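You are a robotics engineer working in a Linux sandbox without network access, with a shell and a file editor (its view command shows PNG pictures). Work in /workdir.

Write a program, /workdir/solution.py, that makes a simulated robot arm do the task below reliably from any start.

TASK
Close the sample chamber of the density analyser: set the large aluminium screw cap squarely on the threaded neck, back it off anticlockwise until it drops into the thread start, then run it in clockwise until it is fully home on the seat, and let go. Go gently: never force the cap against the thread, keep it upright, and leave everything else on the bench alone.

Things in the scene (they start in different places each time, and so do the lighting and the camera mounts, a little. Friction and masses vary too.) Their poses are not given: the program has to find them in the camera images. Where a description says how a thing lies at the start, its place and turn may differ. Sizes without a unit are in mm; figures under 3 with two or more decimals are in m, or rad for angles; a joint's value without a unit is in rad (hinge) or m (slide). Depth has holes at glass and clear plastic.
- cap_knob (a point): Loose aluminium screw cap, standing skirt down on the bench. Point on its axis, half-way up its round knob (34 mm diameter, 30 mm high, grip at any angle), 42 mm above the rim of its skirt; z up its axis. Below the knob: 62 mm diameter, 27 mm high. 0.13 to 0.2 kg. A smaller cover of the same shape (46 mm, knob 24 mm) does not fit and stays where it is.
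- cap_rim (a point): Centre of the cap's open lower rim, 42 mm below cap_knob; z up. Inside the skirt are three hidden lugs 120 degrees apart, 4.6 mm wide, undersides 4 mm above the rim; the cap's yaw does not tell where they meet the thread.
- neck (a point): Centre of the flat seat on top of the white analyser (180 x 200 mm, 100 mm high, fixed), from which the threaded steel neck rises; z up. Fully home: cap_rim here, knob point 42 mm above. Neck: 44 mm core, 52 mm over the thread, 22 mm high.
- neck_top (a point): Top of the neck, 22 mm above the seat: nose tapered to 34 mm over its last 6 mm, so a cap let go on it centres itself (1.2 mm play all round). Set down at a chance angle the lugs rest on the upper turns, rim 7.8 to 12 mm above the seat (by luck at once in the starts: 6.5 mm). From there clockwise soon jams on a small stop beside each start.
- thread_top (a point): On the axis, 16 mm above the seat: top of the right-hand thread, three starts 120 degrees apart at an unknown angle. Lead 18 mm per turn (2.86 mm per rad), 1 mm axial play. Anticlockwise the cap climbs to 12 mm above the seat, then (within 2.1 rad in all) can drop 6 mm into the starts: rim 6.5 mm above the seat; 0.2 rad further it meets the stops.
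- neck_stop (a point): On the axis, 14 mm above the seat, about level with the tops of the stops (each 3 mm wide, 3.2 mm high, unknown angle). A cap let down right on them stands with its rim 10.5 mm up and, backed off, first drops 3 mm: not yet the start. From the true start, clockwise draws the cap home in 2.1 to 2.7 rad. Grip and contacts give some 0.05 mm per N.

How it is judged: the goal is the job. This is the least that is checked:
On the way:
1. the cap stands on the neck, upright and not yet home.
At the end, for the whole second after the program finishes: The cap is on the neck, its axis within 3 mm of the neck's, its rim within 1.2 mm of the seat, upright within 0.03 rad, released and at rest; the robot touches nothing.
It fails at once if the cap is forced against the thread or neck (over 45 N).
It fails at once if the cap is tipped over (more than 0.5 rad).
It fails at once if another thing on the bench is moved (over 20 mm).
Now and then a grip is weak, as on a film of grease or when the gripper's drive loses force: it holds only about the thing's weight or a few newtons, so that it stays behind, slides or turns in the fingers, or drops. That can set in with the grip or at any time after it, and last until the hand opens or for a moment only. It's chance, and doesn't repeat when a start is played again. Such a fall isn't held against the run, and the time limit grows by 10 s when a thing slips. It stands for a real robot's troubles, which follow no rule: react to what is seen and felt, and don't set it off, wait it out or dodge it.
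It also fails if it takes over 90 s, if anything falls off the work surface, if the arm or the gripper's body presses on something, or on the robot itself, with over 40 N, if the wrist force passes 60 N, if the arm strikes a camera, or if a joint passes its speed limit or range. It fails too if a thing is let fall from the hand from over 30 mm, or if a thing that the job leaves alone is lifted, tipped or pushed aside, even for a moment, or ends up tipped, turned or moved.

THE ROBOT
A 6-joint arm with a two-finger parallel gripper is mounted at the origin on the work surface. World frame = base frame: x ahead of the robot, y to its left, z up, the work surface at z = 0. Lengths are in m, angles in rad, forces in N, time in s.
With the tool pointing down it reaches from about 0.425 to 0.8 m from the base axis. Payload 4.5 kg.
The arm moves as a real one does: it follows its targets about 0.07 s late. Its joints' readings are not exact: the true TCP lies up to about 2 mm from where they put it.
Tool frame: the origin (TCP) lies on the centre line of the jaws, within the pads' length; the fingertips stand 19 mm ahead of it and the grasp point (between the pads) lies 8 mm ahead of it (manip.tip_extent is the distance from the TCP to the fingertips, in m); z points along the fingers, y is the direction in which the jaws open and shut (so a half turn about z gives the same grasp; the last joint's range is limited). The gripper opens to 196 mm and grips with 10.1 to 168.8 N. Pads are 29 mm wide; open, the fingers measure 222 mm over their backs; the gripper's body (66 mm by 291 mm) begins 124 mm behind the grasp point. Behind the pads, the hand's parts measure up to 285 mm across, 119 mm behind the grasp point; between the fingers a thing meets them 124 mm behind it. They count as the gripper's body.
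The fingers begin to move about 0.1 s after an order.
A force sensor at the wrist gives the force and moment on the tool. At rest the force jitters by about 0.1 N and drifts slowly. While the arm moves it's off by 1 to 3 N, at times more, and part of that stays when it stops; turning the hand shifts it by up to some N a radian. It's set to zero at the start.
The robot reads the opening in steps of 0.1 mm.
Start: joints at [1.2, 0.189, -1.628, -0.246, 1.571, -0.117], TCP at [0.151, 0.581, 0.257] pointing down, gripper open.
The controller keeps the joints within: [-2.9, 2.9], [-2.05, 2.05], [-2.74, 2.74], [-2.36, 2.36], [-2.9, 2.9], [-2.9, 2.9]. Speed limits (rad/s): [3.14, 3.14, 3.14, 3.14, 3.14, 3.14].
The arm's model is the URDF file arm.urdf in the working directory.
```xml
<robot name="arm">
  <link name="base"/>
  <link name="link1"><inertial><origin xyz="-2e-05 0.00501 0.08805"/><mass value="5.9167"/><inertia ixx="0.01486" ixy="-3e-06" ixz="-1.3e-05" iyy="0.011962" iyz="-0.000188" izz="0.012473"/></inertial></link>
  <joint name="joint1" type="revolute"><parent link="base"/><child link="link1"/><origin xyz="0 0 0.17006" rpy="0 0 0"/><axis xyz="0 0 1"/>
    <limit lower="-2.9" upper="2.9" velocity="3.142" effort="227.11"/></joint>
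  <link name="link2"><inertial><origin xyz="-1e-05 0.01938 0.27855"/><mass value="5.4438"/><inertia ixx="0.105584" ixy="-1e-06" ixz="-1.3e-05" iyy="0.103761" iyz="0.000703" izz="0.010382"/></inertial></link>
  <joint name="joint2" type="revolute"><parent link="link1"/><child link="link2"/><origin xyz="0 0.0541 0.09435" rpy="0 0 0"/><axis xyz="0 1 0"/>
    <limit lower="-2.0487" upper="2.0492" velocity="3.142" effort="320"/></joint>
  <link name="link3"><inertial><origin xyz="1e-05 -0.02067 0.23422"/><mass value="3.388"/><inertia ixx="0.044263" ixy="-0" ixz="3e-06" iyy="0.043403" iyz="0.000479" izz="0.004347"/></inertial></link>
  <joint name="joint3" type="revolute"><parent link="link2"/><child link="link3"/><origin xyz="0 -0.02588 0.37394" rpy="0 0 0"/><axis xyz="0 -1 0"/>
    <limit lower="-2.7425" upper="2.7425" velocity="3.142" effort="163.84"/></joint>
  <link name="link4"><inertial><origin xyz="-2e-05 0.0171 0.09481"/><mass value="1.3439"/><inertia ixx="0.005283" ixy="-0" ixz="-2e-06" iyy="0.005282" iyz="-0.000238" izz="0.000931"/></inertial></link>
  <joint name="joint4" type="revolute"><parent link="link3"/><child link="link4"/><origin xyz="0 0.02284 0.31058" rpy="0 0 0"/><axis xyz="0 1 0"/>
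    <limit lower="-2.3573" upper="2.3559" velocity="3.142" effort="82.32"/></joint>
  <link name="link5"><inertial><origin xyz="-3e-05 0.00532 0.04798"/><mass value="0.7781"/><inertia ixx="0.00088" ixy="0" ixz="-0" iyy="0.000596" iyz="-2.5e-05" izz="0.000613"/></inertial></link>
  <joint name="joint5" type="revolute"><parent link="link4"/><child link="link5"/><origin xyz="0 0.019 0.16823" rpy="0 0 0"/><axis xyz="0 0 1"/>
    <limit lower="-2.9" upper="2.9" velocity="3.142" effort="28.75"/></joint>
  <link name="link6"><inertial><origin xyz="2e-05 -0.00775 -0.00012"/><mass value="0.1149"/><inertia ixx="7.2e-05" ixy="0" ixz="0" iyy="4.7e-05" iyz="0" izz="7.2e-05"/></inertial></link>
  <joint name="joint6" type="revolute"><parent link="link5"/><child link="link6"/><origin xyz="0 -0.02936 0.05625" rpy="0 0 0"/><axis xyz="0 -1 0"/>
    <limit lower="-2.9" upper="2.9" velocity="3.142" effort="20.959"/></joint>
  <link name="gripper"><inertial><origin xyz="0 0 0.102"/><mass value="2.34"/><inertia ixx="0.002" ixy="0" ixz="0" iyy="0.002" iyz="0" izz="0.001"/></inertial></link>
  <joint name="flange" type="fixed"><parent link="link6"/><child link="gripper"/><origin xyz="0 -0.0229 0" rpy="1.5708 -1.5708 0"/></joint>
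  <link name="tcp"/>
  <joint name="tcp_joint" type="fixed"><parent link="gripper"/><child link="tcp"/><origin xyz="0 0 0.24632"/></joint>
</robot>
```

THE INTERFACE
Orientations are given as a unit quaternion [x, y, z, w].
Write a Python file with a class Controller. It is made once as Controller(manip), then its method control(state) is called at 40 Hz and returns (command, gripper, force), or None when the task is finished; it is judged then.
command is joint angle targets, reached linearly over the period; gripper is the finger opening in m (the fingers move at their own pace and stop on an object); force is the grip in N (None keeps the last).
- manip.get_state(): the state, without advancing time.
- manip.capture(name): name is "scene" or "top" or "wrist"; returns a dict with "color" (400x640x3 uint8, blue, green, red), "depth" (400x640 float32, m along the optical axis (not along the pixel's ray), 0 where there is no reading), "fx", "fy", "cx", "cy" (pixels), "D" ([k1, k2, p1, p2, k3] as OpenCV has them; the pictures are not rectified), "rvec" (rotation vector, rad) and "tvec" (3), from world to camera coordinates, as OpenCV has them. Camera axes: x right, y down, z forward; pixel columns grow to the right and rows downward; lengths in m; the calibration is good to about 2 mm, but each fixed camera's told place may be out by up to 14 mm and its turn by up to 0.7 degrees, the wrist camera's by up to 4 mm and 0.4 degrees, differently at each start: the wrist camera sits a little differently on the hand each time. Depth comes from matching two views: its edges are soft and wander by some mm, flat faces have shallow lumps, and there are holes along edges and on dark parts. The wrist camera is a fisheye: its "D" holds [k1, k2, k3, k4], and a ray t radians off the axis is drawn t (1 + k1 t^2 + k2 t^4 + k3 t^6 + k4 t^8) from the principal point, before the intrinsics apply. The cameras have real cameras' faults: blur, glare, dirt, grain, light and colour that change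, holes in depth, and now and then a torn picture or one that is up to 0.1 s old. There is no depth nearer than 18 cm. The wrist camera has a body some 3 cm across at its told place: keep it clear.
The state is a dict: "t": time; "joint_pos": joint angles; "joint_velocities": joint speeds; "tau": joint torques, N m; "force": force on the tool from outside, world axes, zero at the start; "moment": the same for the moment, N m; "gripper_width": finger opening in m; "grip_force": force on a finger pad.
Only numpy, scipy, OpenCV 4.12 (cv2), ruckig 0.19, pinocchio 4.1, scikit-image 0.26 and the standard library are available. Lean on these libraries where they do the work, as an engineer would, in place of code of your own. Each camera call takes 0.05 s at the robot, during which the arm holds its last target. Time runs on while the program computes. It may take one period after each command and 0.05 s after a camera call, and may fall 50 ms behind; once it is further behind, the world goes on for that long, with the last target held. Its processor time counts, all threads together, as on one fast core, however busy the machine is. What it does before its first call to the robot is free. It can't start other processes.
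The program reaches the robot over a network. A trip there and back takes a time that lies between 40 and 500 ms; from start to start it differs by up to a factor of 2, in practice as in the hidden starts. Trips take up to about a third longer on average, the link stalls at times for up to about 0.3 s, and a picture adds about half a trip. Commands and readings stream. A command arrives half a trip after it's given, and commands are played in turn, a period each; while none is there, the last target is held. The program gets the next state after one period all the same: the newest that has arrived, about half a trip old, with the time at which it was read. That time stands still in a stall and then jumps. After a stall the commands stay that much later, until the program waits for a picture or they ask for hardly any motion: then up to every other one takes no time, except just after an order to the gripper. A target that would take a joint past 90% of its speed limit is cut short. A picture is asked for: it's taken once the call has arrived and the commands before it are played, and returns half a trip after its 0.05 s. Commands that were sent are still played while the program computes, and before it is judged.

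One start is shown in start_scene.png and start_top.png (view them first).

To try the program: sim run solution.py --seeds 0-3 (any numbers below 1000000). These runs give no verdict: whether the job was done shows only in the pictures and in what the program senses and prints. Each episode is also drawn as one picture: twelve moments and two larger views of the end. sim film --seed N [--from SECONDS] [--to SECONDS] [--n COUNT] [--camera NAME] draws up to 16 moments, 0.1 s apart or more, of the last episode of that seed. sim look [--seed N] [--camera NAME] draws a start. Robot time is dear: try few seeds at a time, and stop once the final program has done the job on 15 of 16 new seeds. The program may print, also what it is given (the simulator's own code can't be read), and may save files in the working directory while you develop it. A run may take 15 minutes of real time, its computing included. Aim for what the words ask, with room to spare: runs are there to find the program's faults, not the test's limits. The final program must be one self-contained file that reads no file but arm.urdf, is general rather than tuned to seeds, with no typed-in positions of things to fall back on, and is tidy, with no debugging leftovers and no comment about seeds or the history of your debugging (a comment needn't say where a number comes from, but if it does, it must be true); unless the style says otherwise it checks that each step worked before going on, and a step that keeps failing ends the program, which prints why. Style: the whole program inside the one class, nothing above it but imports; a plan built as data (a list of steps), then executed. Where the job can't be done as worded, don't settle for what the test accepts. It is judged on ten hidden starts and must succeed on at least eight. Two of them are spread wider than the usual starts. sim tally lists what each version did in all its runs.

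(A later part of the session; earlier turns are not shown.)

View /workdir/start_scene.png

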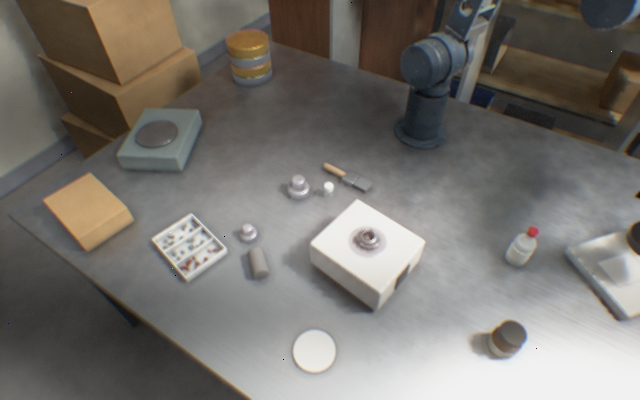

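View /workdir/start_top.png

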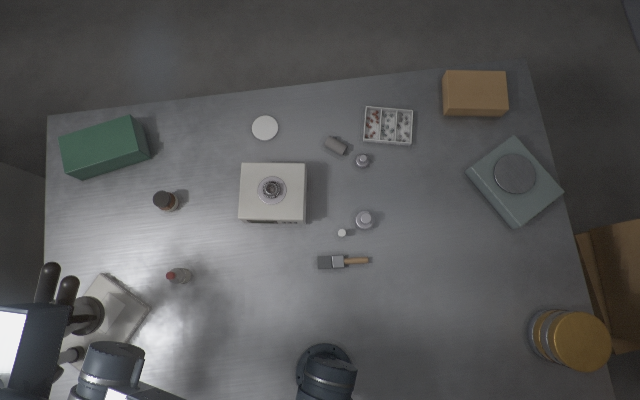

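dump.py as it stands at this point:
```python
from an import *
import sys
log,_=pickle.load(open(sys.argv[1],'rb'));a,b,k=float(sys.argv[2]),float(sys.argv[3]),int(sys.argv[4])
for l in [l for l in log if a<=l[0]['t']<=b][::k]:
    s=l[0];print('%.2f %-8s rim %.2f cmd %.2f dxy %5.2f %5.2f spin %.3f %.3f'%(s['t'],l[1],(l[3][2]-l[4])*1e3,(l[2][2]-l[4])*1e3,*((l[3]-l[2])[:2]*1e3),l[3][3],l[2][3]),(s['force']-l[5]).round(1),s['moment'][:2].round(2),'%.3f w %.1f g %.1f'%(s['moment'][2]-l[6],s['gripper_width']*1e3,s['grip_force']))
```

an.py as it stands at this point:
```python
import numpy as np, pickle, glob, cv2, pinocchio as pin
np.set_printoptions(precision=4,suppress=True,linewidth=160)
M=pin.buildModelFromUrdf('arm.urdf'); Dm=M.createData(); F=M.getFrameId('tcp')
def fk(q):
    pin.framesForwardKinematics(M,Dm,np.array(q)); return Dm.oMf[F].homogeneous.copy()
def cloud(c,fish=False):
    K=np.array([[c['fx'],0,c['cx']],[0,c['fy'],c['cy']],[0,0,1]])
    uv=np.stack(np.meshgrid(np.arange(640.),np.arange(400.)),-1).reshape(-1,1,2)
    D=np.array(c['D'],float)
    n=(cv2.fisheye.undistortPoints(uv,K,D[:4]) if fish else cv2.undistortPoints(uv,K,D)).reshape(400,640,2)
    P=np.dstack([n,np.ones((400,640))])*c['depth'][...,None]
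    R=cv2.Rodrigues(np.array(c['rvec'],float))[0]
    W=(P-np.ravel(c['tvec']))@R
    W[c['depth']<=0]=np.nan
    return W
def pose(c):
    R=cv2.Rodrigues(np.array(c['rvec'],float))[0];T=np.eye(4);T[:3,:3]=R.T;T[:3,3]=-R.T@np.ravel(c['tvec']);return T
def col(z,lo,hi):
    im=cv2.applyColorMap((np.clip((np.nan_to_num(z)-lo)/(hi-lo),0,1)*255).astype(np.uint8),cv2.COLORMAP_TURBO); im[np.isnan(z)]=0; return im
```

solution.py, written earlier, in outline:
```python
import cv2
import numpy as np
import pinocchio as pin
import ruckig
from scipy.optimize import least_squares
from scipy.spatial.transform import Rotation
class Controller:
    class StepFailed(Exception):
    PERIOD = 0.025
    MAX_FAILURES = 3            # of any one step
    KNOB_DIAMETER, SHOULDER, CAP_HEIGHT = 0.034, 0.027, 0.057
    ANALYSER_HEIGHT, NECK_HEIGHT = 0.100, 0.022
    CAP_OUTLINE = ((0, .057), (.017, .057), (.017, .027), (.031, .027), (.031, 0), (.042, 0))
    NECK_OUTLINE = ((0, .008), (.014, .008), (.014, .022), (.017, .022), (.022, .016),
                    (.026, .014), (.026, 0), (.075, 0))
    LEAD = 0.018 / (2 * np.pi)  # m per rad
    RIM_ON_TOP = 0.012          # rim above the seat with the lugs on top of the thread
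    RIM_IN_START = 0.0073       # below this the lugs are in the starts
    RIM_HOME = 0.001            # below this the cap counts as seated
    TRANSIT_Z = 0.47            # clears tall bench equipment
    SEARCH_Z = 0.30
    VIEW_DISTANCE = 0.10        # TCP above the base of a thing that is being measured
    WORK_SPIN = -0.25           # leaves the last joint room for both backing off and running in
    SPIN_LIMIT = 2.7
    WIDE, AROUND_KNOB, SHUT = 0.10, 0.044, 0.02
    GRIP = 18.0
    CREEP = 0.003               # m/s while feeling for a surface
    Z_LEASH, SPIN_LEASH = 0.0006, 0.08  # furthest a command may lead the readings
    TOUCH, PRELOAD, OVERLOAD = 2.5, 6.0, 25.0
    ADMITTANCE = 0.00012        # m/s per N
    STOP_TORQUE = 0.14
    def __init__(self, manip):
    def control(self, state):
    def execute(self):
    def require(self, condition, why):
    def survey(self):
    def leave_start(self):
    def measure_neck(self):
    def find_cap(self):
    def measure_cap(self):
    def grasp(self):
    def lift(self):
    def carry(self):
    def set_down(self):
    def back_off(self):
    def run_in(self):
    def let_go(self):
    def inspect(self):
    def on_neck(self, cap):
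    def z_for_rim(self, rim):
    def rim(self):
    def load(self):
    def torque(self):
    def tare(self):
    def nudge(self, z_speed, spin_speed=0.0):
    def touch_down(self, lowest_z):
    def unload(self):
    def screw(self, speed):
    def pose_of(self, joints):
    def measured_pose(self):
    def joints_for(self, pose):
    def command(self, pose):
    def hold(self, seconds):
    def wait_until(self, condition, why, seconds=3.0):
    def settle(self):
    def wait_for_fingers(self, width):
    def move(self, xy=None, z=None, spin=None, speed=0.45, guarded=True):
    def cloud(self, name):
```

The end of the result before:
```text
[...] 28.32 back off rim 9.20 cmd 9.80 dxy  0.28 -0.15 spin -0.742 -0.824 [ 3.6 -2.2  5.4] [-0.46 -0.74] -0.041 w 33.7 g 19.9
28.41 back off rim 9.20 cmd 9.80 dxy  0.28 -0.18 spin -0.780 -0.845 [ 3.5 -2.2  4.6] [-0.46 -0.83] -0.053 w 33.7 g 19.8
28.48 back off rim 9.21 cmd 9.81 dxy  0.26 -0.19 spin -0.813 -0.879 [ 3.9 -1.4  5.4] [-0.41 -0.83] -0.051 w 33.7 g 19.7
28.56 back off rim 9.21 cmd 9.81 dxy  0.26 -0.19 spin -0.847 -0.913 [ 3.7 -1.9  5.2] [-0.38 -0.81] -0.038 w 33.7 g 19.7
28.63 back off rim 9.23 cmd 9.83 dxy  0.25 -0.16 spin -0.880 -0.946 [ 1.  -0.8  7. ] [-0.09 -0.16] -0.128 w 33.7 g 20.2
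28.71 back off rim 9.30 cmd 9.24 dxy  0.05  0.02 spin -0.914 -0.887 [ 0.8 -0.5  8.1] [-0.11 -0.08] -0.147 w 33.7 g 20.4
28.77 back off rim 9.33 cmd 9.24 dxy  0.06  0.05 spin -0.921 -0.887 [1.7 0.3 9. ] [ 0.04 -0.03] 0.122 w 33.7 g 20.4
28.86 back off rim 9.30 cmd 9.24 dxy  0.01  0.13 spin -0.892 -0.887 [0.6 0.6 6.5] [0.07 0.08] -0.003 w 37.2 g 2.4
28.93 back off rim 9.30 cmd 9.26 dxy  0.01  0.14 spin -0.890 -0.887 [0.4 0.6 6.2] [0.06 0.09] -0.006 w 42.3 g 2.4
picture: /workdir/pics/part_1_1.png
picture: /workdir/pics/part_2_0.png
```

```bash
cd /workdir; python3 dump.py data/r_1799224350727716500.pkl 36.5 41.2 3;  python3 dump.py data/r_1799224350727716500.pkl 50.5 56.5 6; cat > a6.py <<'E'
from an import *
import sys
log,pics=pickle.load(open(sys.argv[1],'rb'));ims=[]
for n,c,st,cur in pics:
    if n!='wrist':continue
    P=cloud(c,True);p=fk(st['joint_pos'])[:3,3];r=np.hypot(P[...,0]-p[0],P[...,1]-p[1]);z=P[...,2]
    print(cur,st['t'],[round(1e3*np.nanmedian(z[(r>a)&(r<b)]),1) for a,b in((0,.008),(.022,.026),(.036,.04),(.05,.07))],p[2])
    ims.append(np.vstack([c['color'][130:290,230:410],col(z-np.nanmedian(z[r<.008]),-.04,.005)[130:290,230:410]]))
ims=ims[8:];ims+=[ims[0]*0]*(-len(ims)%7)
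cv2.imwrite('pics/a.png',np.vstack([np.hstack(ims[i:i+7]) for i in range(0,len(ims),7)]))
E
python3 a6.py data/r_1799224350727716500.pkl
```

View /workdir/pics/a.png

View /workdir/pics/part_1_1.png

```text
36.50 grasp    rim 11.00 cmd 10.58 dxy -0.01  0.02 spin -0.250 -0.250 [ 0.1  0.1 -0. ] [ 0.01 -0.01] -0.004 w 44.0 g 0.0
36.58 grasp    rim 10.78 cmd 10.36 dxy -0.01  0.03 spin -0.250 -0.250 [ 0.  -0.   0.1] [ 0. -0.] -0.014 w 44.0 g 0.0
36.65 grasp    rim 10.55 cmd 10.13 dxy -0.01  0.03 spin -0.250 -0.250 [ 0.2  0.1 -0. ] [ 0.01 -0.01] 0.004 w 44.0 g 0.0
36.72 grasp    rim 10.35 cmd 9.91 dxy -0.01  0.02 spin -0.250 -0.250 [ 0.2 -0.1 -0.1] [ 0.   -0.01] -0.004 w 44.0 g 0.0
36.80 grasp    rim 10.10 cmd 9.68 dxy -0.01  0.02 spin -0.250 -0.250 [-0.1 -0.1 -0.2] [ 0.   -0.01] 0.007 w 44.0 g 0.0
36.88 grasp    rim 9.87 cmd 9.46 dxy -0.01  0.03 spin -0.250 -0.250 [ 0.2 -0.1  0.2] [ 0.01 -0.01] -0.000 w 44.0 g 0.0
36.94 grasp    rim 9.68 cmd 9.23 dxy -0.01  0.03 spin -0.250 -0.250 [-0.1  0.1  0.2] [ 0.   -0.01] -0.010 w 44.0 g 0.0
37.02 grasp    rim 9.45 cmd 9.01 dxy -0.01  0.03 spin -0.250 -0.250 [ 0.2 -0.2  0.6] [0.06 0.  ] -0.005 w 44.0 g 0.2
37.09 grasp    rim 9.37 cmd 8.78 dxy  0.08  0.07 spin -0.250 -0.250 [-0.7 -0.1  2.1] [0.12 0.26] -0.009 w 44.0 g 0.9
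37.17 grasp    rim 9.30 cmd 9.34 dxy  0.16  0.10 spin -0.250 -0.250 [-2.  -0.1  4.3] [-0.01  0.7 ] -0.022 w 44.0 g 2.1
37.25 grasp    rim 9.29 cmd 9.34 dxy  0.17  0.12 spin -0.250 -0.250 [-2.2 -0.4  4.4] [-0.12  0.73] -0.029 w 44.0 g 2.1
37.32 grasp    rim 9.29 cmd 9.34 dxy  0.17  0.12 spin -0.250 -0.250 [-2.4 -0.4  4.4] [-0.12  0.72] -0.025 w 44.0 g 2.1
37.40 grasp    rim 9.28 cmd 9.38 dxy  0.15  0.11 spin -0.250 -0.250 [-1.2 -0.2  5.2] [-0.06  0.48] -0.026 w 44.0 g 2.5
37.48 grasp    rim 9.27 cmd 9.45 dxy  0.13  0.11 spin -0.250 -0.250 [-1.1 -0.2  5.5] [-0.03  0.37] -0.017 w 44.0 g 2.7
37.54 grasp    rim 9.27 cmd 9.52 dxy  0.13  0.10 spin -0.250 -0.250 [-0.8 -0.1  5.5] [-0.   0.3] -0.025 w 44.0 g 2.8
37.62 grasp    rim 9.27 cmd 9.59 dxy  0.12  0.10 spin -0.250 -0.250 [-0.3 -0.1  5.5] [0.   0.22] -0.021 w 44.0 g 2.7
37.69 grasp    rim 9.28 cmd 9.65 dxy  0.11  0.10 spin -0.250 -0.250 [-0.1 -0.1  5. ] [0.03 0.15] -0.020 w 44.0 g 2.6
37.77 grasp    rim 9.29 cmd 9.72 dxy  0.10  0.09 spin -0.250 -0.250 [0.1 0.2 4.7] [0.05 0.06] -0.011 w 44.0 g 2.4
37.84 grasp    rim 9.30 cmd 9.79 dxy  0.08  0.08 spin -0.250 -0.250 [0.7 0.2 4.5] [ 0.11 -0.12] 0.000 w 44.0 g 2.2
37.92 grasp    rim 9.31 cmd 9.86 dxy  0.06  0.07 spin -0.250 -0.250 [1.1 0.4 4.1] [ 0.13 -0.27] -0.001 w 44.0 g 2.0
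38.00 grasp    rim 9.33 cmd 9.92 dxy  0.03  0.06 spin -0.250 -0.250 [1.7 0.6 3.7] [ 0.13 -0.41] 0.002 w 44.0 g 1.9
38.08 grasp    rim 9.35 cmd 9.95 dxy  0.00  0.05 spin -0.250 -0.250 [1.8 0.6 3.1] [ 0.15 -0.5 ] 0.009 w 44.0 g 1.6
38.15 grasp    rim 9.39 cmd 9.99 dxy -0.09  0.02 spin -0.250 -0.250 [2.  0.8 2.4] [ 0.15 -0.51] 0.006 w 44.0 g 1.2
38.23 grasp    rim 9.41 cmd 10.01 dxy -0.19 -0.01 spin -0.250 -0.250 [2.  0.5 1.6] [ 0.13 -0.38] 0.005 w 44.0 g 0.9
38.30 grasp    rim 9.24 cmd 9.83 dxy -0.28 -0.04 spin -0.250 -0.250 [1.3 0.3 1.2] [ 0.1  -0.27] -0.008 w 44.0 g 0.6
38.38 grasp    rim 9.26 cmd 9.83 dxy -0.34 -0.06 spin -0.250 -0.250 [1.2 0.1 0.9] [ 0.06 -0.16] -0.009 w 44.0 g 0.3
38.45 grasp    rim 9.28 cmd 9.83 dxy -0.36 -0.07 spin -0.250 -0.250 [ 0.8 -0.1  0.2] [ 0.02 -0.06] -0.008 w 44.0 g 0.1
38.52 grasp    rim 9.32 cmd 9.83 dxy -0.35 -0.10 spin -0.250 -0.250 [0.5 0.9 0.3] [-0.31 -0.27] -0.004 w 35.0 g 1.9
38.59 grasp    rim 9.37 cmd 9.83 dxy -0.31 -0.22 spin -0.250 -0.250 [ 0.6 -0.7 -0.4] [-0.2   0.01] 0.003 w 33.7 g 18.0
38.67 grasp    rim 9.38 cmd 9.83 dxy -0.31 -0.22 spin -0.250 -0.250 [ 0.6 -0.8 -0.8] [-0.23  0.03] -0.015 w 33.7 g 18.0
38.75 set down rim 9.39 cmd 9.83 dxy -0.31 -0.22 spin -0.250 -0.250 [ 0.7 -0.9 -1. ] [-0.24  0.03] -0.010 w 33.7 g 18.0
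38.83 set down rim 9.41 cmd 9.83 dxy -0.30 -0.13 spin -0.250 -0.250 [ 0.7 -0.8 -1.3] [-0.24  0.04] -0.003 w 33.7 g 18.0
38.89 set down rim 9.42 cmd 9.83 dxy -0.27  0.13 spin -0.250 -0.250 [ 0.5 -1.  -1.7] [-0.25  0.05] -0.004 w 33.7 g 18.0
38.97 set down rim 9.50 cmd 9.83 dxy -0.23  0.48 spin -0.250 -0.250 [ 0.5 -0.9 -1.9] [-0.21  0.04] -0.005 w 33.7 g 18.0
39.05 set down rim 9.71 cmd 9.83 dxy -0.16  0.77 spin -0.250 -0.250 [ 0.2 -0.3 -2.6] [-0.14  0.07] -0.012 w 33.7 g 18.0
39.12 set down rim 9.98 cmd 9.83 dxy -0.02  0.75 spin -0.250 -0.250 [ 0.3  0.3 -1.5] [ 0.01 -0.01] -0.006 w 33.7 g 18.0
39.20 set down rim 10.10 cmd 9.83 dxy  0.07  0.45 spin -0.250 -0.250 [ 0.2  0.3 -1.5] [-0.   -0.01] -0.003 w 33.7 g 18.0
39.27 set down rim 10.04 cmd 9.83 dxy  0.05  0.22 spin -0.250 -0.250 [ 0.3  0.2 -1.8] [ 0.01 -0.01] 0.006 w 33.7 g 18.0
39.35 set down rim 9.96 cmd 9.83 dxy  0.03  0.10 spin -0.250 -0.250 [ 0.4  0.4 -1.7] [0.   0.01] -0.002 w 33.7 g 18.0
39.42 set down rim 9.92 cmd 9.83 dxy  0.03  0.02 spin -0.250 -0.250 [ 0.3  0.3 -1.8] [ 0.01 -0.01] -0.001 w 33.7 g 18.0
39.49 set down rim 9.89 cmd 9.61 dxy  0.04 -0.03 spin -0.250 -0.250 [-0.1 -0.1 -0. ] [ 0.02 -0.01] 0.006 w 33.7 g 18.0
39.58 set down rim 9.86 cmd 9.38 dxy  0.04 -0.03 spin -0.250 -0.250 [-0.1 -0.   0.1] [ 0.01 -0.  ] 0.012 w 33.7 g 18.0
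39.65 set down rim 9.82 cmd 9.22 dxy  0.06 -0.01 spin -0.250 -0.250 [ 0.3 -0.1  0. ] [ 0.01 -0.01] 0.012 w 33.7 g 18.0
39.73 set down rim 9.78 cmd 9.18 dxy  0.08 -0.00 spin -0.250 -0.250 [0.1 0.  0. ] [ 0.02 -0.  ] -0.010 w 33.7 g 18.0
39.80 set down rim 9.76 cmd 9.16 dxy  0.09  0.01 spin -0.250 -0.250 [-0.1  0.2  0.2] [ 0.01 -0.01] 0.003 w 33.7 g 18.0
39.85 set down rim 9.75 cmd 9.15 dxy  0.10  0.01 spin -0.250 -0.250 [ 0.   0.  -0.1] [ 0.01 -0.  ] 0.005 w 33.7 g 18.0
39.85 set down rim 9.75 cmd 9.15 dxy  0.10  0.01 spin -0.250 -0.250 [ 0.   0.  -0.1] [ 0.01 -0.  ] 0.005 w 33.7 g 18.0
40.02 set down rim 9.75 cmd 9.15 dxy  0.10  0.02 spin -0.250 -0.250 [-0.1 -0.2  0.1] [ 0. -0.] 0.012 w 33.7 g 18.0
40.10 set down rim 9.74 cmd 9.14 dxy  0.10  0.03 spin -0.250 -0.250 [-0.1 -0.2  0.2] [ 0.01 -0.01] 0.002 w 33.7 g 18.0
40.17 set down rim 9.63 cmd 9.03 dxy  0.09  0.02 spin -0.250 -0.250 [-0.2  0.2  0.1] [ 0.01 -0.  ] 0.001 w 33.7 g 18.0
40.25 set down rim 9.50 cmd 8.90 dxy  0.09  0.02 spin -0.250 -0.250 [0.1 0.3 0.9] [ 0.03 -0.04] 0.003 w 33.7 g 18.0
40.32 set down rim 9.43 cmd 8.83 dxy  0.16  0.06 spin -0.250 -0.250 [-0.3 -0.   1.5] [0.01 0.02] 0.006 w 33.7 g 18.0
40.40 back off rim 9.37 cmd 9.37 dxy  0.23  0.09 spin -0.250 -0.255 [-1.  -0.4  3.1] [-0.05  0.25] 0.020 w 33.7 g 18.0
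40.48 back off rim 9.33 cmd 9.41 dxy  0.27  0.10 spin -0.250 -0.275 [-1.4 -0.3  4. ] [-0.08  0.35] 0.004 w 33.7 g 18.0
40.55 back off rim 9.34 cmd 9.45 dxy  0.26  0.15 spin -0.257 -0.295 [-0.9  0.   3.5] [0.15 0.2 ] -0.048 w 33.7 g 18.0
40.62 back off rim 9.34 cmd 9.51 dxy  0.17  0.37 spin -0.276 -0.321 [0.4 1.2 5. ] [0.45 0.03] -0.090 w 33.7 g 18.0
40.70 back off rim 9.38 cmd 9.60 dxy  0.17  0.37 spin -0.296 -0.355 [-0.2  1.   5.6] [0.47 0.03] -0.108 w 33.7 g 18.0
40.77 back off rim 9.43 cmd 9.69 dxy  0.18  0.38 spin -0.320 -0.389 [0.1 2.1 6.6] [0.39 0.1 ] -0.109 w 33.7 g 18.0
40.85 back off rim 9.52 cmd 9.80 dxy  0.23  0.39 spin -0.356 -0.422 [-0.8  0.9  7.4] [0.32 0.14] -0.115 w 33.7 g 18.0
40.92 back off rim 9.59 cmd 9.92 dxy  0.28  0.41 spin -0.389 -0.456 [-0.3  1.1  8.7] [0.25 0.19] -0.136 w 33.7 g 18.0
41.00 back off rim 9.68 cmd 9.62 dxy  0.03  0.01 spin -0.423 -0.401 [0.2 1.1 9. ] [0.22 0.22] -0.146 w 33.7 g 18.0
41.08 back off rim 9.77 cmd 9.62 dxy  0.10  0.01 spin -0.426 -0.401 [ 0.4 -0.   5.7] [-0.13  0.06] 0.056 w 33.7 g 18.0
41.14 back off rim 9.66 cmd 9.62 dxy -0.01 -0.03 spin -0.406 -0.401 [-0.3  0.4  3. ] [0.14 0.08] 0.001 w 36.2 g 0.8
50.50 grasp    rim 9.56 cmd 10.13 dxy  0.09  0.03 spin -0.250 -0.250 [ 0.1 -0.1  4.6] [ 0.14 -0.1 ] -0.013 w 44.0 g 2.1
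50.66 grasp    rim 9.59 cmd 10.19 dxy  0.03  0.01 spin -0.250 -0.250 [0.9 0.2 3.9] [ 0.19 -0.37] -0.009 w 44.0 g 1.8
50.81 grasp    rim 9.66 cmd 10.26 dxy -0.10 -0.04 spin -0.250 -0.250 [ 1.5 -0.   2.4] [ 0.14 -0.46] -0.000 w 44.0 g 1.0
50.95 grasp    rim 9.66 cmd 10.25 dxy -0.27 -0.10 spin -0.250 -0.250 [ 0.6 -0.4  1.1] [ 0.07 -0.21] 0.000 w 44.0 g 0.5
51.10 grasp    rim 9.71 cmd 10.25 dxy -0.34 -0.13 spin -0.250 -0.250 [-0.1 -0.3  0.2] [ 0.02 -0.03] -0.004 w 44.0 g 0.0
51.25 grasp    rim 9.81 cmd 10.25 dxy -0.29 -0.23 spin -0.250 -0.250 [-0.4 -0.9 -0.2] [-0.1   0.06] -0.004 w 33.7 g 18.0
51.41 set down rim 9.86 cmd 10.25 dxy -0.28 -0.22 spin -0.250 -0.250 [ 0.2 -0.8 -0.5] [-0.16 -0.06] 0.006 w 33.8 g 4.7
51.56 set down rim 10.00 cmd 10.25 dxy -0.10  0.19 spin -0.250 -0.250 [-0.1 -0.8 -0.5] [-0.12 -0.07] -0.001 w 33.8 g 3.7
51.70 set down rim 10.41 cmd 10.25 dxy  0.26  0.64 spin -0.250 -0.250 [-0.7  0.4 -0.7] [0.17 0.09] -0.006 w 33.8 g 3.7
51.86 set down rim 10.71 cmd 10.25 dxy  0.34  0.27 spin -0.250 -0.250 [-0.3  0.4  0.2] [0.22 0.02] -0.002 w 33.8 g 3.7
52.01 set down rim 10.54 cmd 10.25 dxy  0.17  0.13 spin -0.250 -0.250 [-0.7  0.4  0.2] [0.22 0.08] 0.005 w 33.8 g 3.7
52.16 set down rim 10.41 cmd 9.95 dxy  0.08  0.06 spin -0.250 -0.250 [0.1 0.2 0. ] [0.21 0.08] 0.004 w 33.8 g 3.7
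52.30 set down rim 10.30 cmd 9.70 dxy  0.06  0.05 spin -0.250 -0.250 [-0.2  0.  -0.2] [0.21 0.12] 0.003 w 33.8 g 3.7
52.46 set down rim 10.23 cmd 9.63 dxy  0.07  0.05 spin -0.250 -0.250 [-0.2 -0.1  0.1] [0.22 0.14] -0.001 w 33.8 g 3.7
52.61 set down rim 10.22 cmd 9.62 dxy  0.08  0.05 spin -0.250 -0.250 [-0.2 -0.1  0.1] [0.22 0.16] -0.004 w 33.8 g 3.7
52.75 set down rim 10.17 cmd 9.57 dxy  0.08  0.05 spin -0.250 -0.250 [-0.2 -0.   0. ] [0.25 0.13] -0.002 w 33.8 g 3.7
52.90 set down rim 9.84 cmd 9.24 dxy  0.06  0.04 spin -0.250 -0.250 [-0.2  0.3 -0. ] [0.2  0.11] -0.002 w 33.8 g 3.7
53.06 set down rim 9.55 cmd 8.95 dxy  0.16  0.14 spin -0.250 -0.250 [-1.1  0.3  2.3] [0.32 0.32] 0.005 w 33.8 g 4.1
53.21 back off rim 9.53 cmd 9.57 dxy  0.29  0.23 spin -0.253 -0.282 [-0.4  1.   3.3] [0.45 0.21] -0.021 w 34.0 g 3.7
53.36 back off rim 9.47 cmd 9.72 dxy  0.21  0.18 spin -0.285 -0.340 [-0.3 -0.4  5.6] [0.21 0.09] -0.012 w 34.0 g 4.1
53.50 back off rim 9.48 cmd 9.92 dxy  0.19  0.12 spin -0.342 -0.408 [-0.4  0.4  5.2] [0.14 0.08] -0.006 w 34.0 g 3.7
53.66 back off rim 9.48 cmd 10.08 dxy  0.17  0.05 spin -0.413 -0.474 [ 0.8 -0.7  4.7] [ 0.02 -0.01] -0.006 w 34.0 g 3.6
53.81 back off rim 9.49 cmd 10.09 dxy  0.16 -0.02 spin -0.479 -0.538 [ 0.6 -0.9  4.2] [-0.08 -0.12] -0.008 w 34.0 g 3.6
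53.96 back off rim 9.49 cmd 10.09 dxy  0.18 -0.07 spin -0.542 -0.601 [ 1.9 -0.6  4.7] [-0.1  -0.14] -0.010 w 34.0 g 3.6
54.11 back off rim 9.49 cmd 10.09 dxy  0.20 -0.13 spin -0.606 -0.665 [ 1.3 -2.3  4.7] [-0.13 -0.19] -0.017 w 34.0 g 3.7
54.26 back off rim 9.49 cmd 10.09 dxy  0.23 -0.18 spin -0.669 -0.728 [ 1.2 -0.4  4.4] [-0.15 -0.24] 0.001 w 34.0 g 3.7
54.40 back off rim 9.49 cmd 10.09 dxy  0.25 -0.24 spin -0.729 -0.792 [ 2.5 -2.1  5.2] [-0.18 -0.32] -0.012 w 34.0 g 3.7
54.56 back off rim 9.50 cmd 10.10 dxy  0.28 -0.30 spin -0.797 -0.852 [ 2.  -1.5  4. ] [-0.21 -0.4 ] -0.006 w 34.0 g 3.5
54.71 back off rim 9.51 cmd 10.11 dxy  0.31 -0.35 spin -0.856 -0.893 [ 2.7 -1.7  3.3] [-0.21 -0.49] -0.008 w 34.0 g 3.6
54.86 back off rim 9.51 cmd 10.11 dxy  0.29 -0.41 spin -0.896 -0.935 [ 3.7 -1.7  3.7] [-0.3  -0.71] -0.007 w 34.0 g 3.6
55.00 back off rim 9.55 cmd 10.07 dxy  0.13 -0.46 spin -0.935 -0.953 [ 3.6 -0.9  2.7] [-0.22 -0.63] -0.003 w 34.0 g 3.4
55.15 back off rim 9.59 cmd 9.94 dxy  0.02 -0.49 spin -0.952 -0.953 [ 2.8 -0.6  1.3] [-0.15 -0.46] 0.009 w 34.0 g 3.5
55.31 back off rim 9.61 cmd 9.49 dxy  0.02 -0.49 spin -0.953 -0.953 [ 2.6 -0.2  0.8] [-0.13 -0.41] -0.003 w 33.8 g 3.7
55.45 back off rim 9.62 cmd 9.04 dxy  0.03 -0.36 spin -0.953 -0.953 [ 2.1 -0.5  0.3] [-0.14 -0.22] 0.001 w 33.8 g 3.6
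55.60 back off rim 9.58 cmd 8.98 dxy  0.10 -0.17 spin -0.953 -0.953 [ 2.1 -0.4  0.4] [-0.13 -0.16] -0.002 w 33.8 g 3.7
55.75 back off rim 9.58 cmd 8.98 dxy  0.11 -0.06 spin -0.953 -0.953 [ 2.1 -0.4  0.6] [-0.15 -0.23] -0.007 w 33.8 g 3.7
55.90 back off rim 9.55 cmd 8.95 dxy  0.13  0.01 spin -0.953 -0.953 [ 2.3 -0.1  1. ] [-0.12 -0.26] 0.000 w 33.8 g 3.8
56.05 back off rim 9.47 cmd 8.92 dxy  0.20  0.10 spin -0.953 -0.967 [ 1.6 -0.3  3.4] [-0.11 -0.07] -0.001 w 34.0 g 4.1
56.21 back off rim 9.44 cmd 9.05 dxy  0.24  0.21 spin -0.971 -1.023 [ 2.1 -0.6  4.9] [-0.02 -0.15] -0.017 w 34.0 g 4.0
56.36 back off rim 9.45 cmd 9.45 dxy  0.01 -0.00 spin -1.028 -1.003 [ 2.5 -0.1  4.7] [-0.09 -0.35] 0.003 w 34.0 g 3.7
measure neck 4.4 [np.float64(112.3), np.float64(117.6), np.float64(103.9), np.float64(103.6)] 0.21145230107633245
measure neck 4.4 [np.float64(112.4), np.float64(117.3), np.float64(104.0), np.float64(103.6)] 0.21145230107633245
measure neck 6.7083 [np.float64(112.8), np.float64(110.6), np.float64(103.7), np.float64(103.3)] 0.21131717819825113
measure neck 6.7083 [np.float64(112.8), np.float64(112.4), np.float64(103.6), np.float64(103.3)] 0.21131717819825113
measure cap 9.0583 [np.float64(60.0), np.float64(29.3), np.float64(3.4), np.float64(3.4)] 0.17984872101801097
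measure cap 9.0583 [np.float64(60.0), np.float64(29.6), np.float64(3.4), np.float64(3.5)] 0.17984872101801097
measure cap 11.3833 [np.float64(60.2), np.float64(30.4), np.float64(3.3), np.float64(3.6)] 0.18001362277050548
measure cap 11.3833 [np.float64(60.3), np.float64(30.3), np.float64(3.3), np.float64(3.6)] 0.18001362277050548
lift 17.3167 [np.float64(72.0), np.float64(43.8), np.float64(2.6), np.float64(2.6)] 0.05939929296596036
carry 21.3583 [np.float64(211.6), np.float64(182.8), np.float64(103.9), np.float64(103.0)] 0.19903954461794804
carry 22.4833 [np.float64(184.5), np.float64(160.9), np.float64(103.8), np.float64(102.9)] 0.17184375145567393
measure cap 30.6333 [np.float64(169.8), np.float64(139.8), np.float64(104.2), np.float64(103.6)] 0.24362435968200413
measure cap 30.6333 [np.float64(169.8), np.float64(139.8), np.float64(104.2), np.float64(103.7)] 0.24362435968200413
measure cap 32.9583 [np.float64(169.7), np.float64(139.4), np.float64(103.8), np.float64(103.5)] 0.24394453382117232
measure cap 32.9583 [np.float64(169.9), np.float64(139.3), np.float64(103.9), np.float64(103.5)] 0.24394453382117232
measure cap 43.1917 [np.float64(170.3), np.float64(140.2), np.float64(104.1), np.float64(103.6)] 0.24083128777695056
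measure cap 43.1917 [np.float64(170.3), np.float64(140.1), np.float64(104.2), np.float64(103.6)] 0.24083128777695056
measure cap 45.5083 [np.float64(170.2), np.float64(140.1), np.float64(103.7), np.float64(103.4)] 0.24117797177279876
measure cap 45.5083 [np.float64(170.1), np.float64(140.0), np.float64(103.7), np.float64(103.5)] 0.24117797177279876
```

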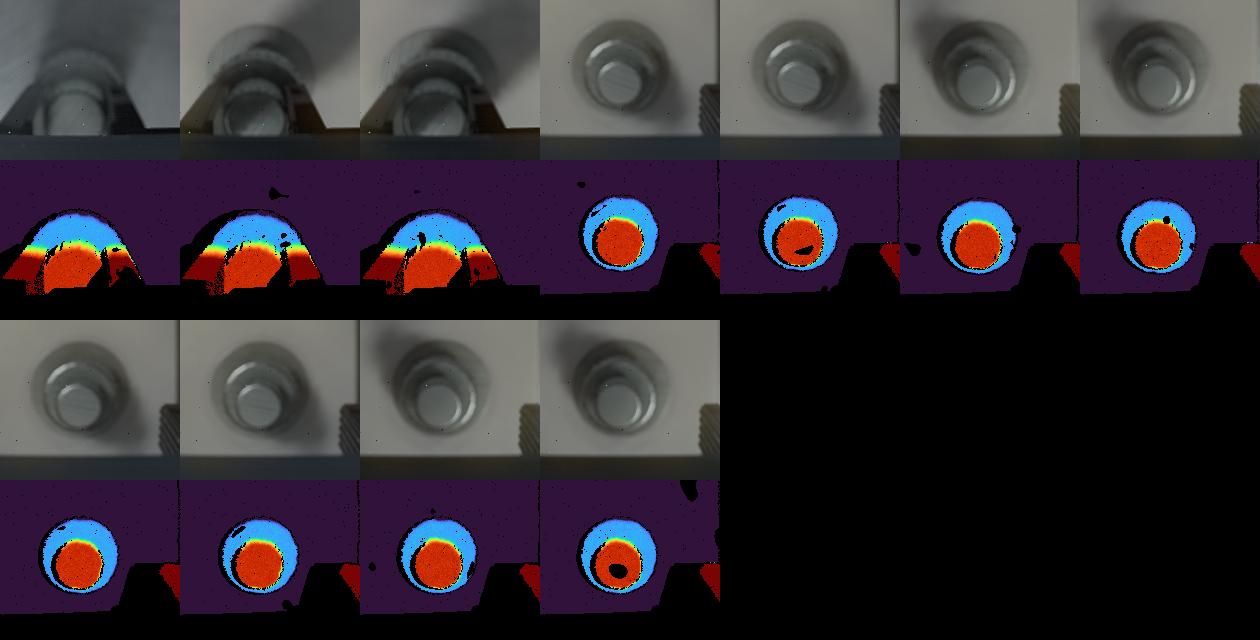

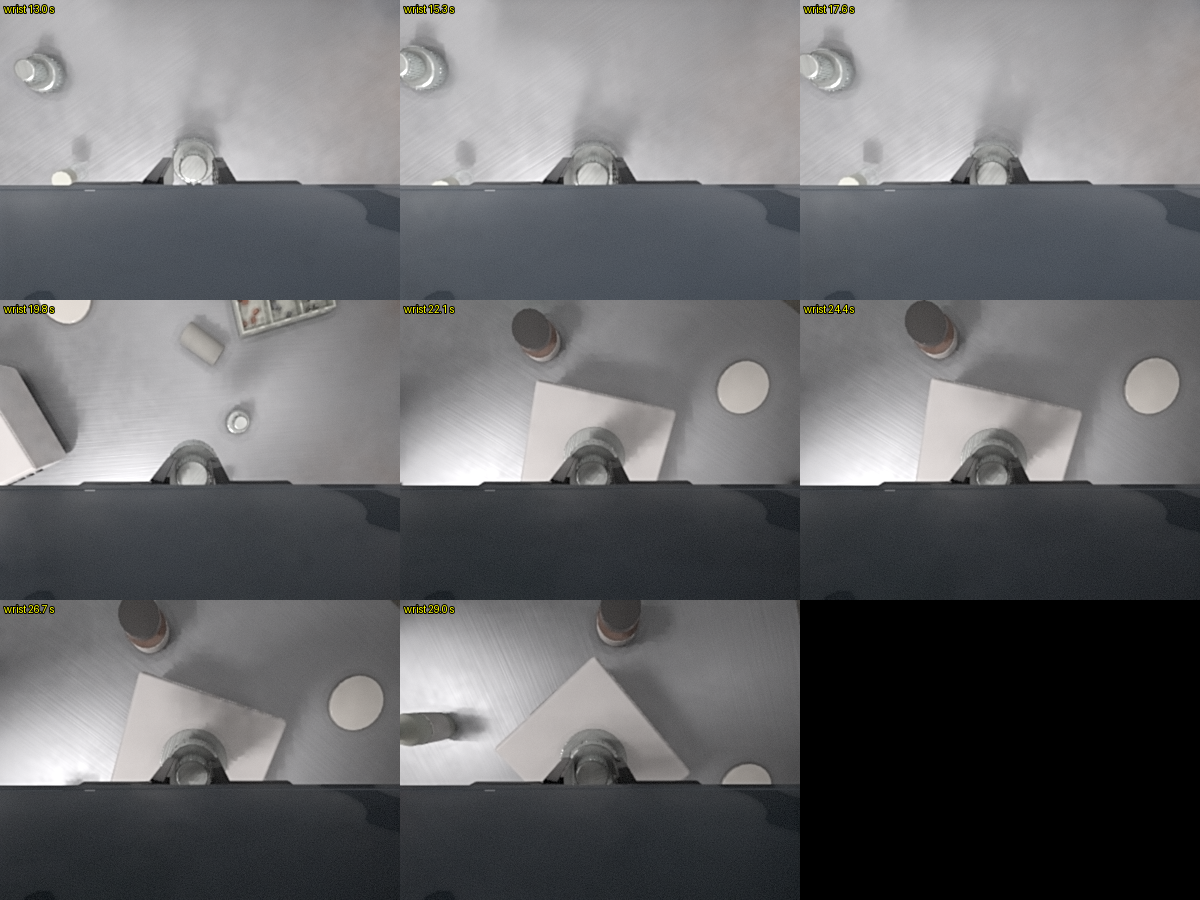

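```bash
cd /workdir; cat > a7.py <<'E'
from an import *
import sys
from solution import Controller
class Mn: tip_extent=.019
C=Controller(Mn())
log,_=pickle.load(open('data/r_1799224350727716500.pkl','rb'))
C.joints=np.array(log[0][0]['joint_pos'])
qc=[]
for l in log: C.joints=C.joints_for(l[2]);qc.append(C.joints)
for a,b in((37,40.5),(53,56)):
  for i,l in list(enumerate(log))[::4]:
    s=l[0]
    if a<s['t']<b:
        q=s['joint_pos'];J=pin.computeFrameJacobian(M,Dm,q,F,pin.LOCAL_WORLD_ALIGNED)
        print('%.2f'%s['t'],'q',((q-qc[np.searchsorted([x[0]['t'] for x in log],a)])*1e3)[1:4].round(2),'err',((qc[i-4]-q)*1e3)[1:4].round(2),'tau',(s['tau']-pin.computeGeneralizedGravity(M,Dm,q))[1:4].round(2),'ext',(J[:3].T@(s['force']-l[5]))[1:4].round(2))
  print(J[:3,1:4])
E
python3 a7.py
```

```text
37.02 q [-0.51  0.61  1.11] err [ 0.19 -0.24 -0.42] tau [ 5.4  -2.04 -0.93] ext [-0.41  0.37 -0.18]
37.12 q [-0.22  0.24 -0.  ] err [ 0.32 -0.37 -0.23] tau [ 6.74 -2.65 -0.76] ext [-1.47  0.7  -0.21]
37.22 q [-0.09 -0.   -0.66] err [-0.26  0.43  1.44] tau [ 4.84 -1.71  0.07] ext [-2.32  0.99 -0.25]
37.32 q [-0.1  -0.   -0.66] err [-0.26  0.42  1.44] tau [ 4.26 -1.03  1.2 ] ext [-2.5   1.09 -0.29]
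37.42 q [-0.1   0.02 -0.5 ] err [-0.25  0.4   1.28] tau [ 4.   -0.69  1.66] ext [-3.17  2.1  -0.87]
37.52 q [-0.11  0.03 -0.45] err [-0.34  0.5   1.43] tau [ 3.46 -0.39  1.83] ext [-3.36  2.35 -1.01]
37.62 q [-0.11  0.1  -0.31] err [-0.47  0.59  1.57] tau [ 2.87 -0.37  1.91] ext [-3.41  2.55 -1.13]
37.73 q [-0.1   0.24 -0.05] err [-0.59  0.6   1.59] tau [ 2.28 -0.35  1.93] ext [-3.09  2.33 -1.04]
37.81 q [-0.1   0.39  0.23] err [-0.72  0.6   1.58] tau [ 1.33 -0.39  2.04] ext [-3.06  2.59 -1.23]
37.92 q [-0.1   0.76  0.92] err [-0.85  0.38  1.16] tau [-0.72 -0.51  2.18] ext [-2.69  2.54 -1.26]
38.02 q [-0.09  1.1   1.56] err [-0.98  0.19  0.8 ] tau [-3.03 -0.61  2.25] ext [-2.47  2.56 -1.32]
38.12 q [-0.24  1.24  2.07] err [-0.93  0.17  0.52] tau [-3.39 -0.32  2.14] ext [-1.95  2.31 -1.24]
38.23 q [-0.52  1.23  2.69] err [-0.72  0.26  0.04] tau [-4.02  0.09  1.75] ext [-1.19  1.69 -0.95]
38.33 q [-0.73  1.22  3.14] err [-0.55  0.33 -0.31] tau [-4.55  0.45  1.41] ext [-0.71  1.05 -0.6 ]
38.42 q [-0.87  1.2   3.36] err [-0.43  0.36 -0.49] tau [-5.05  0.8   1.1 ] ext [-0.26  0.56 -0.34]
38.52 q [-0.96  1.19  3.39] err [-0.34  0.37 -0.52] tau [-5.33  1.15  0.85] ext [-0.26  0.49 -0.29]
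38.62 q [-1.05  1.2   3.42] err [-0.25  0.36 -0.55] tau [-5.58  1.46  0.6 ] ext [ 0.35 -0.2   0.07]
38.73 q [-1.09  1.19  3.42] err [-0.22  0.37 -0.56] tau [-5.86  1.79  0.32] ext [ 0.54 -0.39  0.17]
38.83 q [-1.12  1.19  3.43] err [-0.19  0.37 -0.56] tau [-6.1   2.14  0.07] ext [ 0.75 -0.45  0.17]
38.92 q [-1.19  1.18  3.44] err [-0.24  0.2  -0.63] tau [-6.49  1.96 -0.27] ext [ 1.09 -0.79  0.34]
39.02 q [-1.49  1.18  3.44] err [-0.38 -0.46 -0.86] tau [-6.86  0.38 -0.83] ext [ 1.35 -1.    0.44]
39.12 q [-2.05  1.16  3.41] err [-0.35 -1.23 -1.08] tau [-6.23 -1.39 -1.38] ext [ 0.88 -0.55  0.21]
39.23 q [-2.57  0.47  2.87] err [-0.09 -0.94 -0.68] tau [-6.26 -1.18 -1.3 ] ext [ 0.73 -0.32  0.09]
39.33 q [-2.68  0.01  2.61] err [-0.   -0.51 -0.43] tau [-6.4  -1.13 -1.33] ext [ 1.07 -0.66  0.26]
39.42 q [-2.68 -0.2   2.45] err [-0.   -0.29 -0.27] tau [-6.38 -1.16 -1.33] ext [ 1.11 -0.72  0.29]
39.52 q [-2.68 -0.33  2.34] err [ 0.   -0.17 -0.16] tau [-6.2  -1.21 -1.35] ext [-0.    0.01 -0.01]
39.62 q [-2.68 -0.71  1.71] err [ 0.42 -0.29 -0.44] tau [-3.77 -1.18 -1.33] ext [-0.17  0.17 -0.09]
39.73 q [-2.68 -1.25  0.77] err [ 0.83 -0.24 -0.41] tau [-1.15 -1.15 -1.3 ] ext [-0.01  0.04 -0.03]
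39.83 q [-2.68 -1.52  0.31] err [ 0.91 -0.07 -0.12] tau [ 0.37 -1.16 -1.32] ext [-0.07  0.05 -0.02]
39.85 q [-2.68 -1.55  0.26] err [ 0.95 -0.09 -0.16] tau [ 0.8  -1.16 -1.32] ext [ 0.07 -0.05  0.02]
40.02 q [-2.68 -1.63  0.11] err [ 0.95 -0.01 -0.02] tau [ 3.78 -1.17 -1.32] ext [-0.07 -0.    0.02]
40.12 q [-2.65 -1.63  0.06] err [ 0.92 -0.01  0.01] tau [ 4.61 -1.19 -1.24] ext [-0.   -0.04  0.03]
40.23 q [-2.32 -1.63  0.05] err [ 0.61 -0.04 -0.02] tau [ 4.37 -1.27 -1.33] ext [-0.07  0.08 -0.04]
40.32 q [-2.02 -1.67 -0.41] err [ 0.6  -0.34 -0.18] tau [ 5.04 -1.78 -1.08] ext [-0.9   0.6  -0.25]
40.42 q [-1.79 -1.77 -0.96] err [ 0.5  -0.4   0.07] tau [ 6.15 -2.28 -0.93] ext [-1.96  1.15 -0.43]
[[-0.1022  0.4337 -0.2827]
 [-0.0345  0.1462 -0.0953]
 [-0.6236  0.4914 -0.2248]]
53.01 q [-0.75  0.67  0.89] err [ 0.41 -0.25 -0.12] tau [ 6.3  -2.56 -0.73] ext [-0.84  0.38 -0.11]
53.11 q [-0.46  0.47 -0.09] err [ 0.46 -0.47  0.09] tau [ 7.25 -3.26 -0.36] ext [-1.81  1.18 -0.48]
53.21 q [-0.38  0.43 -0.38] err [-0.38  0.48  2.05] tau [ 3.35 -1.19  1.61] ext [-2.02  1.57 -0.71]
53.31 q [-0.41  0.45 -0.07] err [-0.41  0.52  1.86] tau [ 3.37 -0.86  2.21] ext [-3.81  2.91 -1.31]
53.41 q [-0.41  0.55  0.17] err [-0.52  0.56  1.88] tau [ 2.81 -0.93  2.25] ext [-3.63  2.64 -1.15]
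53.50 q [-0.4   0.72  0.53] err [-0.71  0.61  1.92] tau [ 2.01 -0.89  2.21] ext [-3.19  2.42 -1.08]
53.61 q [-0.4   0.93  0.96] err [-0.88  0.61  1.87] tau [ 1.16 -0.85  2.18] ext [-3.35  2.73 -1.27]
53.70 q [-0.4   1.09  1.3 ] err [-1.05  0.65  1.88] tau [ 0.48 -0.8   2.19] ext [-3.27  2.93 -1.42]
53.81 q [-0.4   1.24  1.61] err [-1.12  0.58  1.73] tau [ 0.26 -0.8   2.19] ext [-2.64  2.2  -1.03]
53.91 q [-0.4   1.26  1.65] err [-1.13  0.57  1.71] tau [ 0.28 -0.77  2.18] ext [-3.16  2.62 -1.23]
54.00 q [-0.4   1.26  1.65] err [-1.13  0.58  1.71] tau [ 0.29 -0.77  2.19] ext [-3.15  2.96 -1.47]
54.11 q [-0.4   1.26  1.65] err [-1.13  0.57  1.71] tau [ 0.29 -0.77  2.2 ] ext [-2.99  2.53 -1.2 ]
54.21 q [-0.4   1.26  1.64] err [-1.12  0.57  1.71] tau [ 0.31 -0.79  2.2 ] ext [-3.31  3.02 -1.48]
54.31 q [-0.4   1.26  1.64] err [-1.13  0.57  1.72] tau [ 0.29 -0.77  2.19] ext [-3.24  2.99 -1.47]
54.40 q [-0.4   1.26  1.64] err [-1.13  0.57  1.73] tau [ 0.26 -0.77  2.21] ext [-3.4   3.3  -1.66]
54.50 q [-0.4   1.26  1.64] err [-1.13  0.58  1.73] tau [ 0.27 -0.84  2.22] ext [-3.19  3.31 -1.7 ]
54.60 q [-0.4   1.29  1.64] err [-1.13  0.55  1.72] tau [ 0.27 -0.84  2.22] ext [-2.51  2.49 -1.26]
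54.71 q [-0.4   1.3   1.64] err [-1.15  0.55  1.76] tau [ 0.21 -0.82  2.24] ext [-2.28  2.56 -1.35]
54.80 q [-0.39  1.37  1.77] err [-1.16  0.49  1.65] tau [-1.15 -0.92  2.43] ext [-2.52  3.04 -1.65]
54.91 q [-0.4   1.62  2.32] err [-1.15  0.25  1.11] tau [-2.86 -1.03  2.5 ] ext [-2.47  3.14 -1.72]
55.00 q [-0.65  1.62  2.9 ] err [-0.91  0.26  0.54] tau [-3.12 -0.65  2.16] ext [-2.01  2.77 -1.55]
55.11 q [-0.86  1.61  3.31] err [-0.64  0.19  0.  ] tau [-3.73 -0.61  1.86] ext [-1.21  1.8  -1.03]
55.20 q [-0.93  1.6   3.35] err [-0.45  0.05 -0.32] tau [-4.14 -0.79  1.57] ext [-0.83  1.55 -0.92]
55.31 q [-0.94  1.6   3.36] err [-0.17 -0.27 -0.92] tau [-3.44 -1.61  0.69] ext [-0.74  1.47 -0.89]
55.41 q [-0.93  1.58  3.28] err [ 0.24 -0.75 -1.76] tau [-1.6  -2.93 -0.57] ext [-0.69  1.22 -0.72]
55.51 q [-0.94  1.02  2.12] err [ 0.66 -0.7  -1.52] tau [ 0.84 -2.67 -0.59] ext [-0.31  0.89 -0.56]
55.60 q [-0.93  0.45  0.96] err [ 0.92 -0.43 -0.94] tau [ 2.86 -2.65 -0.52] ext [-0.44  1.05 -0.65]
55.70 q [-0.94  0.2   0.43] err [ 0.96 -0.23 -0.48] tau [ 4.4  -2.73 -0.53] ext [-0.48  1.15 -0.71]
55.81 q [-0.94  0.1   0.2 ] err [ 0.96 -0.13 -0.25] tau [ 6.24 -2.75 -0.51] ext [-0.49  1.12 -0.69]
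55.90 q [-0.83  0.09  0.02] err [ 0.85 -0.11 -0.06] tau [ 6.55 -2.85 -0.3 ] ext [-0.86  1.47 -0.86]
[[-0.102   0.4336 -0.2827]
 [-0.0344  0.1462 -0.0953]
 [-0.6234  0.4914 -0.2247]]
```

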